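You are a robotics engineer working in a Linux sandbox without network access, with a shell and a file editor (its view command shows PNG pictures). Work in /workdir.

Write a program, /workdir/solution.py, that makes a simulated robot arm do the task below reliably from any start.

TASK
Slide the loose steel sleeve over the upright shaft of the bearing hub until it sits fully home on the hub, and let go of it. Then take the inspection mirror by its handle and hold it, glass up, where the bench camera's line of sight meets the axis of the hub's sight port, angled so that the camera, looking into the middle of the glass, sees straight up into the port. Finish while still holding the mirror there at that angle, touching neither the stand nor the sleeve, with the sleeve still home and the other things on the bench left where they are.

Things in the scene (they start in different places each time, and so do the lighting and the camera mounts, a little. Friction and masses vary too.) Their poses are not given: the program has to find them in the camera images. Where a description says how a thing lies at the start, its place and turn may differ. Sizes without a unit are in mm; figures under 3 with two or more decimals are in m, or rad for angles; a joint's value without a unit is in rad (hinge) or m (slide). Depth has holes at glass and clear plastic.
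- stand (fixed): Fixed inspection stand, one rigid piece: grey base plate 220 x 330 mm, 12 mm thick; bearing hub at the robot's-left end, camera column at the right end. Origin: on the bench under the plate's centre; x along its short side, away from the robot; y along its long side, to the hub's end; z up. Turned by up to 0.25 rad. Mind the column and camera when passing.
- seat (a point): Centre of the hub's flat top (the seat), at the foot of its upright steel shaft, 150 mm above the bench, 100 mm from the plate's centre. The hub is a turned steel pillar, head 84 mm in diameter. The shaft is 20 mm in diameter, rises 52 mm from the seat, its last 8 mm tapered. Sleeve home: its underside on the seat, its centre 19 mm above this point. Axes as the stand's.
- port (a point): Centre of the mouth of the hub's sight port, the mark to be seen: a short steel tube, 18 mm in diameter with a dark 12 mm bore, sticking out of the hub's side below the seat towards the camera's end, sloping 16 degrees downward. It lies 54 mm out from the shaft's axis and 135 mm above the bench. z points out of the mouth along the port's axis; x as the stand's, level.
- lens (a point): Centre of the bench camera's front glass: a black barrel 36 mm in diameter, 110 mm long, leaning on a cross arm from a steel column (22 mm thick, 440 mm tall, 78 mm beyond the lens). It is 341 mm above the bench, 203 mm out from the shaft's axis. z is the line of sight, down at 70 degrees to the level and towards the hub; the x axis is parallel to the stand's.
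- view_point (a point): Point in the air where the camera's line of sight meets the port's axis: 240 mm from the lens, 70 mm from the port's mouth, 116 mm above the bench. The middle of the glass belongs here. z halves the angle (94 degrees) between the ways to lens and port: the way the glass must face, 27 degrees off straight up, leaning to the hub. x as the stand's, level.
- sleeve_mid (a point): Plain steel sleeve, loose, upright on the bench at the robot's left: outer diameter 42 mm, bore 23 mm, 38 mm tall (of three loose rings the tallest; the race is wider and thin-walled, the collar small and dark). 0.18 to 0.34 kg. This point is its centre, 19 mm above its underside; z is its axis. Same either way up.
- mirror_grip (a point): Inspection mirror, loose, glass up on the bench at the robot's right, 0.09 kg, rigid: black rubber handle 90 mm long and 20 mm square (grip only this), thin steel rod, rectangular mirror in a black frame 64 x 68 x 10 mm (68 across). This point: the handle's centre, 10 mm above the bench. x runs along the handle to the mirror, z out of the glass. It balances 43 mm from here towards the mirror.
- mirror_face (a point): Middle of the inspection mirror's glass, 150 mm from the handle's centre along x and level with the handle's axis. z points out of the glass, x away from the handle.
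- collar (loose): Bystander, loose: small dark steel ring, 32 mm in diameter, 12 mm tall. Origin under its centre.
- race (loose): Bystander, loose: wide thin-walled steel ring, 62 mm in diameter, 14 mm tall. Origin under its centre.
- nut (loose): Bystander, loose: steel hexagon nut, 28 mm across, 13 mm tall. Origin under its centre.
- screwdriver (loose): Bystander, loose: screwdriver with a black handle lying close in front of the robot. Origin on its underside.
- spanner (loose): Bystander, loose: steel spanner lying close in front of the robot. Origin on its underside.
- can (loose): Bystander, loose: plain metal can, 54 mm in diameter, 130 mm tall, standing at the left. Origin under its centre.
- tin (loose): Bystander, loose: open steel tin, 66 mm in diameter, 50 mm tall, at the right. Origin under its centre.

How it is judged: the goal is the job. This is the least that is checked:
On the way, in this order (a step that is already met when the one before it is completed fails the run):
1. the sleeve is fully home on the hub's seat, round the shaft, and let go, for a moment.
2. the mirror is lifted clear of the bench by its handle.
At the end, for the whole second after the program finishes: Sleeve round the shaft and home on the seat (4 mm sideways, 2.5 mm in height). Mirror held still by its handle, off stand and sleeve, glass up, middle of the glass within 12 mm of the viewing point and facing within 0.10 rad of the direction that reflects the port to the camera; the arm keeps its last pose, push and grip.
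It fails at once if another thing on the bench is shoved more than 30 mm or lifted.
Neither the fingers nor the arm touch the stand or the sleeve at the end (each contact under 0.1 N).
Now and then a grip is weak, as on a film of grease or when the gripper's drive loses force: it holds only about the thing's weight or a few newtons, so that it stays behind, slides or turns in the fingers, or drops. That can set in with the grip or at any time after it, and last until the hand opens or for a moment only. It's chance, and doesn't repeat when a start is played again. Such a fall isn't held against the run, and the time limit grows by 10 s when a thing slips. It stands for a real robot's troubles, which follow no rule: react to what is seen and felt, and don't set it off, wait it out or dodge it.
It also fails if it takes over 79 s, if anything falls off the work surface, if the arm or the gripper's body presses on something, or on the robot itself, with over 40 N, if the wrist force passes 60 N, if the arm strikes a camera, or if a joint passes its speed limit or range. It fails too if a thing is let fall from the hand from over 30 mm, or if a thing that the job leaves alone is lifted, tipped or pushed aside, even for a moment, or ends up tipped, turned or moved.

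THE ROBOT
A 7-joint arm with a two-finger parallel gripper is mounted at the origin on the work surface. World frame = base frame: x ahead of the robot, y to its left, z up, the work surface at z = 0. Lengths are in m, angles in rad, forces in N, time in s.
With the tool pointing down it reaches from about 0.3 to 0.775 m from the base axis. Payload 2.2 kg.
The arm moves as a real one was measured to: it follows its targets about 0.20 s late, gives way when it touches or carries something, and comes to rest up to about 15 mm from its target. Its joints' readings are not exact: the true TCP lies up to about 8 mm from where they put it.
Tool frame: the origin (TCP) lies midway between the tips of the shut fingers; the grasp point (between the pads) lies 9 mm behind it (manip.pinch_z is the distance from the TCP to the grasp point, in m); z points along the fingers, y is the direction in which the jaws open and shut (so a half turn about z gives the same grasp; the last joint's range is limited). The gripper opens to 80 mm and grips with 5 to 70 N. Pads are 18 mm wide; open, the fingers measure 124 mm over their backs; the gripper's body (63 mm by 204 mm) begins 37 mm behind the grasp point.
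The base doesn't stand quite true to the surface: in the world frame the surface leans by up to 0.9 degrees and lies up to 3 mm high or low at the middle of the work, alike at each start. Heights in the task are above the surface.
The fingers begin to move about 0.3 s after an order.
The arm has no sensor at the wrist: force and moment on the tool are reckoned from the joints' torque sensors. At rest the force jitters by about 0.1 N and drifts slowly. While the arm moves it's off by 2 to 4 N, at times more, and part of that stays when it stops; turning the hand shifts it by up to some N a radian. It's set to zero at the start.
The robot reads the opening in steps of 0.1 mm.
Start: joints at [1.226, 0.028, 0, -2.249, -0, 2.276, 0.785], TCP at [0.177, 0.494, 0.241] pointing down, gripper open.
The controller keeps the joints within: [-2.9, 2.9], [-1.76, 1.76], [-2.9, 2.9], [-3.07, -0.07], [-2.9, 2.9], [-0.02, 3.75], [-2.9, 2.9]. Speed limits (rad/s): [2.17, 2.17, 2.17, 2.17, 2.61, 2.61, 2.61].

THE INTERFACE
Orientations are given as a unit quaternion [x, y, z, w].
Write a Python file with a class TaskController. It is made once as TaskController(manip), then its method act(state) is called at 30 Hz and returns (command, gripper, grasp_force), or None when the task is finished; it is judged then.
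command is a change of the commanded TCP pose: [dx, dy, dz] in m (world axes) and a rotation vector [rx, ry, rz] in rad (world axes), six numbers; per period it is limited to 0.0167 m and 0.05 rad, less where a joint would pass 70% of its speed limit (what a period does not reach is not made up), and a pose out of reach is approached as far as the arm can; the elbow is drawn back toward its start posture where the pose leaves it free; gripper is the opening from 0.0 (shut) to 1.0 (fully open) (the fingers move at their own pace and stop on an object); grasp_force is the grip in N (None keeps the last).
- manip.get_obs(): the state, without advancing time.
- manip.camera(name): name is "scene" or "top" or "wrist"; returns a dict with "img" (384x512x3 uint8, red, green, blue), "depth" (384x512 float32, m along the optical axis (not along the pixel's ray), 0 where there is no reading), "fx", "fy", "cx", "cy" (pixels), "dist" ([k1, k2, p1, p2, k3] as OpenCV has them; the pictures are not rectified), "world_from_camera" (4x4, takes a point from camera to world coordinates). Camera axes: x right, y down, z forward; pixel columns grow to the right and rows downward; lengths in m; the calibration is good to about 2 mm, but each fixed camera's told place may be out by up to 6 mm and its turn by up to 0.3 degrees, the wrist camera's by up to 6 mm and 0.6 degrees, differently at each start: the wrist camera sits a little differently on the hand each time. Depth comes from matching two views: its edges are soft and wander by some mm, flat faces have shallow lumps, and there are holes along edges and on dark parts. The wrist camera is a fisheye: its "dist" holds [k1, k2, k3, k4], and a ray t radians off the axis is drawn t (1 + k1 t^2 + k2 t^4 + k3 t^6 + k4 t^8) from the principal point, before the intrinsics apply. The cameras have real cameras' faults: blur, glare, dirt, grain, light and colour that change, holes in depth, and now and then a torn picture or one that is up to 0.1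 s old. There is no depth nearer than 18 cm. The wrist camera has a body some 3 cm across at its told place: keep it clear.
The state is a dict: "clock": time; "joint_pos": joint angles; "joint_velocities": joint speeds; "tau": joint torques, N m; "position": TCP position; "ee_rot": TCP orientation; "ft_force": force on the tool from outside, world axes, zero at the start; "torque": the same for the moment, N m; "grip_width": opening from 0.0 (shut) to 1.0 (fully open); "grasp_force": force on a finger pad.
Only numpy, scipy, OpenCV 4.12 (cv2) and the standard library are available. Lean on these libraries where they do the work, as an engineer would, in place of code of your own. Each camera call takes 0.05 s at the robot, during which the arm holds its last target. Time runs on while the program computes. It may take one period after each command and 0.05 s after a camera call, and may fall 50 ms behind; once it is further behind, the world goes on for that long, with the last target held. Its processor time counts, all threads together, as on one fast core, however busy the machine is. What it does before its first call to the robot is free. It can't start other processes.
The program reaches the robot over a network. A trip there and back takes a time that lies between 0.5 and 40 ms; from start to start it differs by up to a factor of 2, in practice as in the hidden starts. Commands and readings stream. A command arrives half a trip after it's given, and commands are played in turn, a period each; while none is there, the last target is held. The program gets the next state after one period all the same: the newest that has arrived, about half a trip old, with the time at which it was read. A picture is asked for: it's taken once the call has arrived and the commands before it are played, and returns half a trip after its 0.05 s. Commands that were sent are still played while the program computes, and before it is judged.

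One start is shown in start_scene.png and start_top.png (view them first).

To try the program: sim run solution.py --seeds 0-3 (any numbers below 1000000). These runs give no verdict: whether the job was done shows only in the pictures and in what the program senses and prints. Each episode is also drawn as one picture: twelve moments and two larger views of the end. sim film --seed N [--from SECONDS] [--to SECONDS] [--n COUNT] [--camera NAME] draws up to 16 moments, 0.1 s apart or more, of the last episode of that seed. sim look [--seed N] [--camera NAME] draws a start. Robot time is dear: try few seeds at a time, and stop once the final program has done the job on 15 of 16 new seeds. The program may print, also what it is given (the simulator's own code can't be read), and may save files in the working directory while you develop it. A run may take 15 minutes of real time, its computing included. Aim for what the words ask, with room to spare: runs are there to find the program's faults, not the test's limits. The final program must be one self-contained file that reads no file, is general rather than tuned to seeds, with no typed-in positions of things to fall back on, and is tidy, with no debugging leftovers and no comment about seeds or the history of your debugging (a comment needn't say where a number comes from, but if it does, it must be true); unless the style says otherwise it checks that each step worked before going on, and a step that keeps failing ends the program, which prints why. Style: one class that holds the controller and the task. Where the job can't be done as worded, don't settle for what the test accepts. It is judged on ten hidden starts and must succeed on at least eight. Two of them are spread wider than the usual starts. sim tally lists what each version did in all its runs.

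View /workdir/start_scene.png

View /workdir/start_top.png

```bash
cd /workdir; ls -la; sim --help; sim run --help; sim look --help; sim film --help; nproc; python3 -c "import cv2, scipy, numpy; print(cv2.__version__, scipy.__version__, numpy.__version__)"; pip list 2>/dev/null
```

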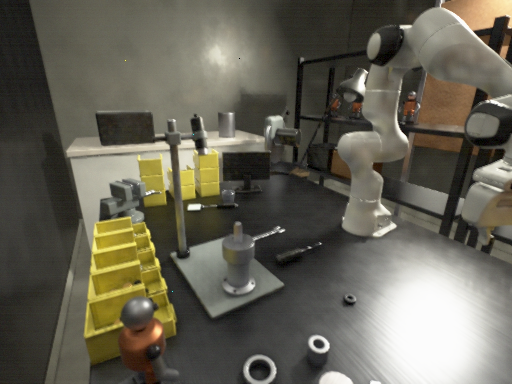

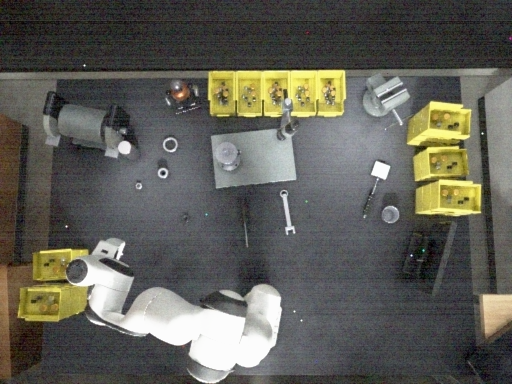

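```text
total 668
drwxr-xr-x  3 agent agent   4096 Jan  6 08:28 .
drwxr-xr-x 23 root  root    4096 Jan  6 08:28 ..
drwxr-xr-x  2 agent agent   4096 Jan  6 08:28 pics
-rw-r--r--  1 agent agent 300403 Jan  1  1970 start_scene.png
-rw-r--r--  1 agent agent 366069 Jan  1  1970 start_top.png
usage: sim [-h] {run,look,film,tally} ...

positional arguments:
  {run,look,film,tally}

options:
  -h, --help            show this help message and exit
usage: sim run [-h] [--seeds SEEDS] [--film] program

positional arguments:
  program

options:
  -h, --help     show this help message and exit
  --seeds SEEDS
  --film
usage: sim look [-h] [--seed SEED] [--camera CAMERA]

options:
  -h, --help       show this help message and exit
  --seed SEED
  --camera CAMERA
usage: sim film [-h] [--seed SEED] [--from START] [--to STOP] [--n N]
                [--camera CAMERA]

options:
  -h, --help       show this help message and exit
  --seed SEED
  --from START
  --to STOP
  --n N
  --camera CAMERA
4
4.12.0 1.16.1 2.3.5
```

```bash
cd /workdir; ls pics; sim tally; for s in 1 2 3; do sim look --seed $s --camera top; done; sim look --seed 1 --camera wrist; sim look --seed 1; ls pics; which python3 python; python3 -c "import matplotlib"
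```

```text
no runs yet
picture: /workdir/pics/look_1.png
picture: /workdir/pics/look_2.png
picture: /workdir/pics/look_3.png
picture: /workdir/pics/look_4.png
picture: /workdir/pics/look_5.png
look_1.png
look_2.png
look_3.png
look_4.png
look_5.png
/bin/python3
/bin/python
Traceback (most recent call last):
  File "<string>", line 1, in <module>
    import matplotlib
ModuleNotFoundError: No module named 'matplotlib'
```

View /workdir/pics/look_1.png

View /workdir/pics/look_2.png

View /workdir/pics/look_3.png

View /workdir/pics/look_4.png

View /workdir/pics/look_5.png

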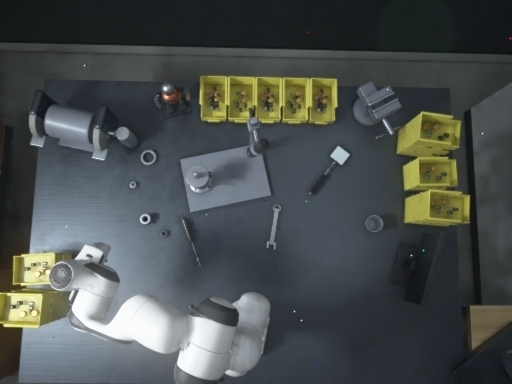

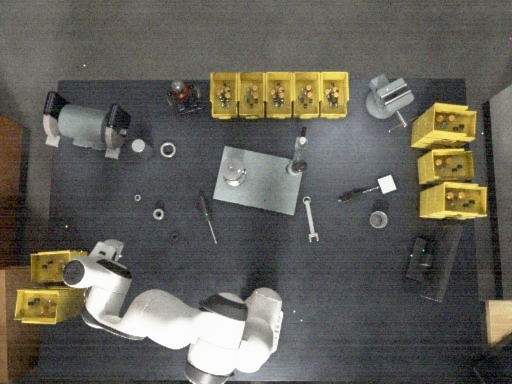

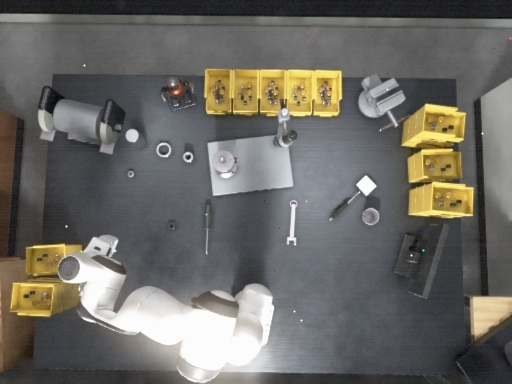

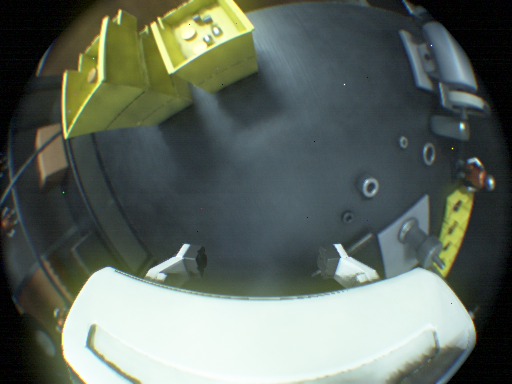

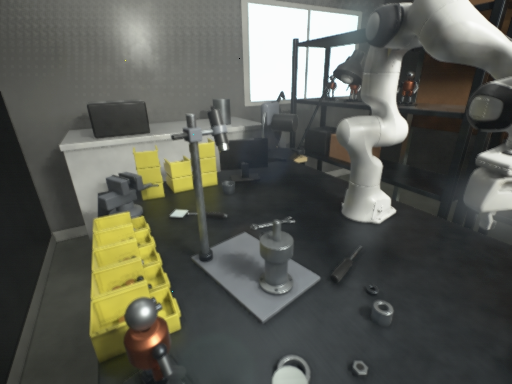

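```bash
cd /workdir; mkdir -p dev data; cat > dev/snap.py <<'E'
import pickle, numpy as np, os, time
class TaskController:
    def __init__(s, manip): s.m=manip
    def act(s, st):
        d={n:s.m.camera(n) for n in ("top","scene","wrist")}
        d['top2']=s.m.camera('top'); d['st']=st
        n=len([f for f in os.listdir('/workdir/data') if f.startswith('snap')])
        pickle.dump(d,open(f'/workdir/data/snap{n}.pkl','wb'))
        if n==0:
            np.set_printoptions(precision=4,suppress=True)
            print(st, s.m.pinch_z, [a for a in dir(s.m) if not a.startswith('_')])
            for k in ("top","scene","wrist"): print(k,{a:b for a,b in d[k].items() if a not in('img','depth')})
        return None
E
time sim run dev/snap.py --seeds 0-3; ls data pics
```

```text
seed 0: ran (1.52 s)
  peaks (forces smoothed over 0.04 s; joint_speed as a share of its limit): {'wrist_N': 0.02, 'joint_speed': 0.0}
seed 1: ran (1.52 s)
  peaks (forces smoothed over 0.04 s; joint_speed as a share of its limit): {'wrist_N': 0.02, 'joint_speed': 0.0}
seed 2: ran (1.53 s)
  peaks (forces smoothed over 0.04 s; joint_speed as a share of its limit): {'wrist_N': 0.02, 'joint_speed': 0.0}
  printed:
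    {'clock': 0.0, 'joint_pos': array([ 1.2259,  0.0284,  0.0001, -2.249 , -0.    ,  2.2762,  0.7854]), 'joint_velocities': array([ 0.0013,  0.0004,  0.0013, -0.0028,  0.0008,  0.0007,  0.0001]), 'tau': array([  0.0396, -29.391 ,   0.0649,  20.9001,   0.4755,   2.2767,
             0.019 ]), 'position': array([0.1774, 0.4939, 0.2407]), 'ee_rot': array([ 0.8179,  0.5753, -0.0005,  0.0003]), 'ft_force': array([0., 0., 0.]), 'torque': array([ 0.0006,  0.0033, -0.0018]), 'grasp_force': 0.0, 'grip_width': 1.000136645962733} 0.0088 ['MotionError', 'camera', 'get_obs', 'pinch_z']
    top {'fx': 427.704, 'fy': 427.704, 'cx': 255.5, 'cy': 191.5, 'dist': array([0., 0., 0., 0., 0.]), 'world_from_camera': array([[ 0.0024, -0.9905,  0.1373,  0.2412],
           [-0.9996,  0.0015,  0.0285, -0.0354],
           [-0.0284, -0.1373, -0.9901,  1.7032],
           [ 0.    ,  0.    ,  0.    ,  1.    ]])}
    scene {'fx': 269.36888888888893, 'fy': 269.36888888888893, 'cx': 255.5, 'cy': 191.5, 'dist': array([ 0.003 , -0.0001,  0.    ,  0.    ,  0.    ]), 'world_from_camera': array([[-0.8815,  0.1551, -0.446 ,  0.8285],
           [ 0.4719,  0.3237, -0.8201,  0.6707],
           [ 0.0172, -0.9334, -0.3585,  0.5099],
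           [ 0.    ,  0.    ,  0.    ,  1.    ]])}
    wrist {'fx': 171.144, 'fy': 171.44000000000003, 'cx': 265.38800000000003, 'cy': 194.548, 'dist': array([-0.0181, -0.0066,  0.0014, -0.0001]), 'world_from_camera': array([[ 0.9413, -0.3166, -0.1169,  0.2028],
           [-0.3375, -0.8827, -0.3271,  0.5649],
           [ 0.0004,  0.3474, -0.9377,  0.3327],
           [ 0.    ,  0.    ,  0.    ,  1.    ]])}
seed 3: ran (1.53 s)
  peaks (forces smoothed over 0.04 s; joint_speed as a share of its limit): {'wrist_N': 0.02, 'joint_speed': 0.0}
4 run
data:
snap0.pkl
snap1.pkl
snap2.pkl
snap3.pkl

pics:
look_1.png
look_2.png
look_3.png
look_4.png
look_5.png

real	0m4.651s
user	0m0.025s
sys	0m0.007s
```

```bash
cd /workdir; cat > dev/v1.py <<'E'
import pickle,numpy as np,cv2
from scipy.spatial.transform import Rotation as R
np.set_printoptions(precision=4,suppress=True)
rows=[]
for i in range(4):
    d=pickle.load(open(f'data/snap{i}.pkl','rb'))
    T=np.eye(4);T[:3,:3]=R.from_quat(d['st']['ee_rot']).as_matrix();T[:3,3]=d['st']['position']
    print(np.linalg.inv(T)@d['wrist']['world_from_camera'], d['wrist']['fx'],d['wrist']['cx'])
    row=[]
    for n in ('top','scene'):
        c=d[n];v,u=np.mgrid[:384,:512];z=c['depth']
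        P=np.stack([(u-c['cx'])/c['fx']*z,(v-c['cy'])/c['fy']*z,z],-1)@c['world_from_camera'][:3,:3].T+c['world_from_camera'][:3,3]
        h=cv2.applyColorMap(np.clip((P[...,2]+.02)/.12*255,0,255).astype('u1'),cv2.COLORMAP_TURBO);h[z==0]=0
        row.append(h)
    z=d['wrist']['depth'];h=cv2.applyColorMap(np.clip(z/.5*255,0,255).astype('u1'),cv2.COLORMAP_TURBO);h[z==0]=0
    row.append(h)
    rows.append(np.hstack(row))
cv2.imwrite('pics/a.png',np.vstack(rows[:3]))
E
python3 dev/v1.py
```

View /workdir/pics/a.png

```text
[[ 0.0005 -0.9381 -0.3463  0.0753]
 [ 1.      0.0004  0.0005 -0.0001]
 [-0.0004 -0.3463  0.9381 -0.0921]
 [ 0.      0.      0.      1.    ]] 171.144 265.38800000000003
[[ 0.0005 -0.9381 -0.3463  0.0753]
 [ 1.      0.0004  0.0005 -0.0001]
 [-0.0004 -0.3463  0.9381 -0.0921]
 [ 0.      0.      0.      1.    ]] 171.144 265.38800000000003
[[ 0.0005 -0.9381 -0.3463  0.0753]
 [ 1.      0.0004  0.0005 -0.0001]
 [-0.0004 -0.3463  0.9381 -0.0921]
 [ 0.      0.      0.      1.    ]] 171.144 265.38800000000003
[[ 0.0005 -0.9381 -0.3463  0.0753]
 [ 1.      0.0004  0.0005 -0.0001]
 [-0.0004 -0.3463  0.9381 -0.0921]
 [ 0.      0.      0.      1.    ]] 171.144 265.38800000000003
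```

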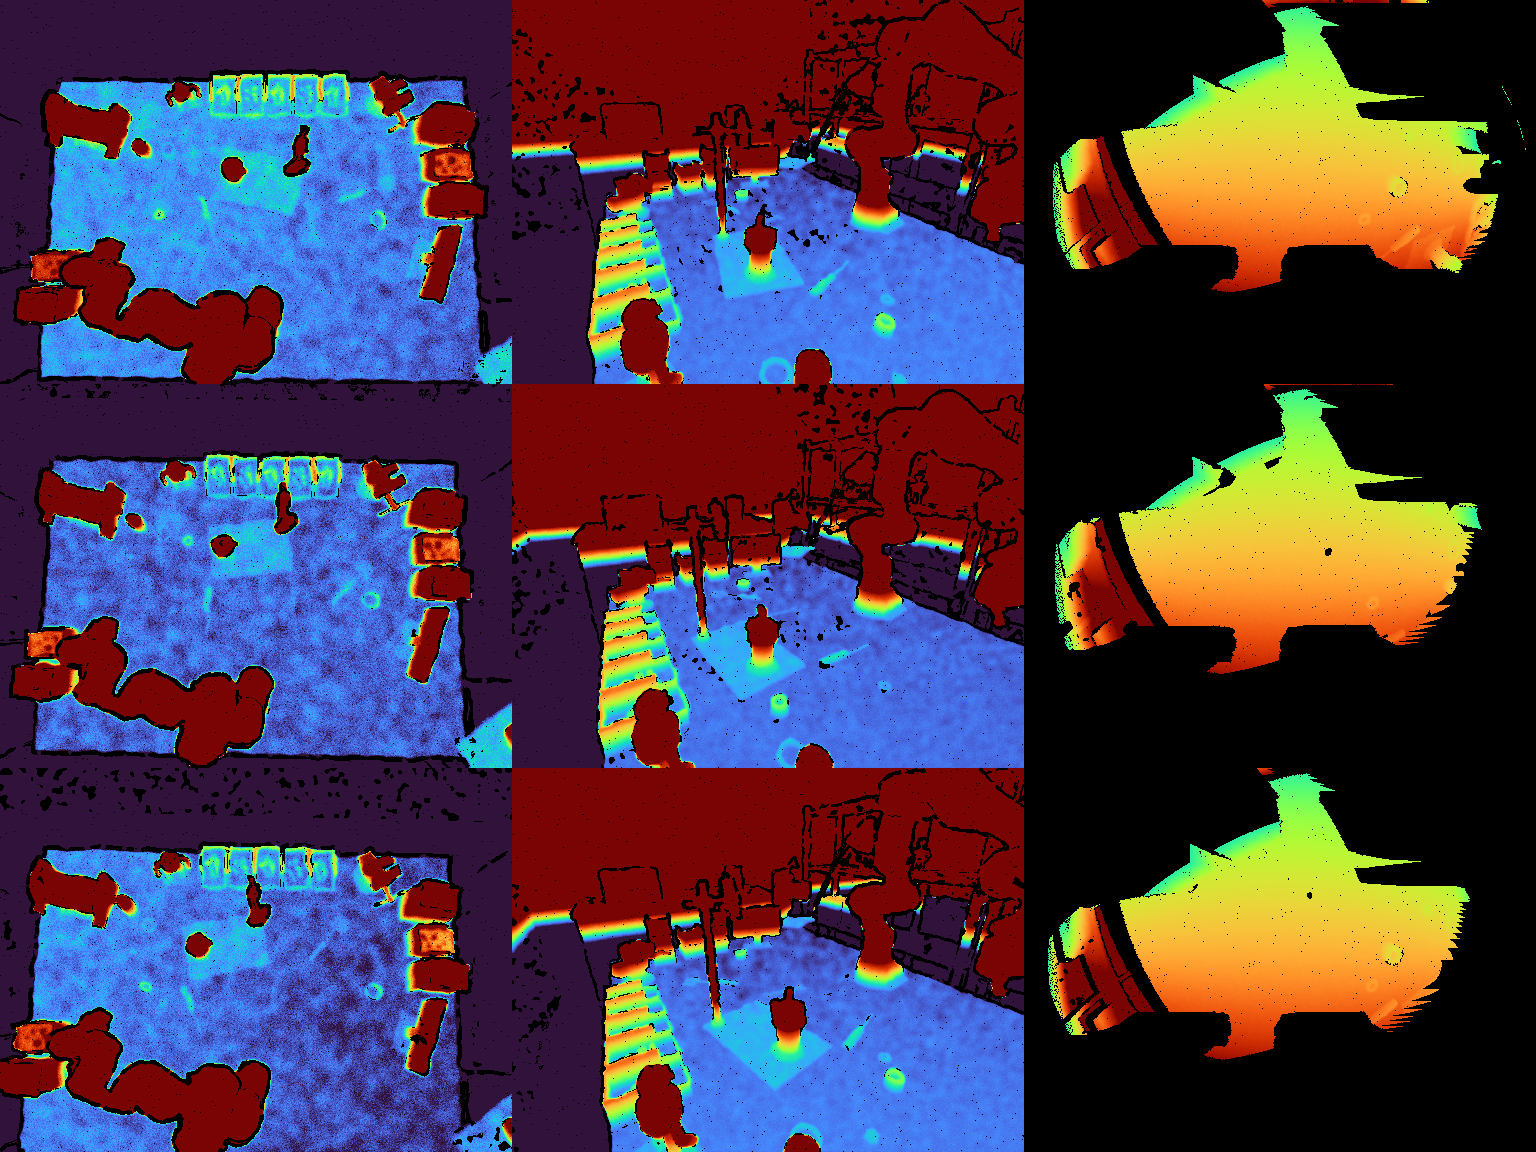

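```bash
cd /workdir; cat > dev/v2.py <<'E'
import pickle,numpy as np,cv2
rows=[]
for i in range(4):
    d=pickle.load(open(f'data/snap{i}.pkl','rb'));c=d['top']
    xs=np.arange(0.85,0.15,-0.002);ys=np.arange(0.7,-0.7,-0.002)
    X,Y=np.meshgrid(xs,ys,indexing='ij');P=np.stack([X,Y,0*X+.01],-1)
    T=c['world_from_camera'];p=(P-T[:3,3])@T[:3,:3]
    im=cv2.remap(c['img'],(p[...,0]/p[...,2]*c['fx']+c['cx']).astype('f4'),(p[...,1]/p[...,2]*c['fy']+c['cy']).astype('f4'),cv2.INTER_CUBIC)[...,::-1].copy()
    for k in range(-7,8):
        cv2.line(im,(350-k*50,0),(350-k*50,8),(0,0,255));cv2.putText(im,str(k),(350-k*50,18),0,.35,(0,0,255))
    for k in range(2,9):
        cv2.line(im,(0,425-k*50),(8,425-k*50),(0,0,255));cv2.putText(im,str(k),(10,425-k*50),0,.35,(0,0,255))
    rows.append(im)
cv2.imwrite('pics/a.png',np.vstack([np.hstack(rows[:2]),np.hstack(rows[2:])]))
E
python3 dev/v2.py
```

View /workdir/pics/a.png

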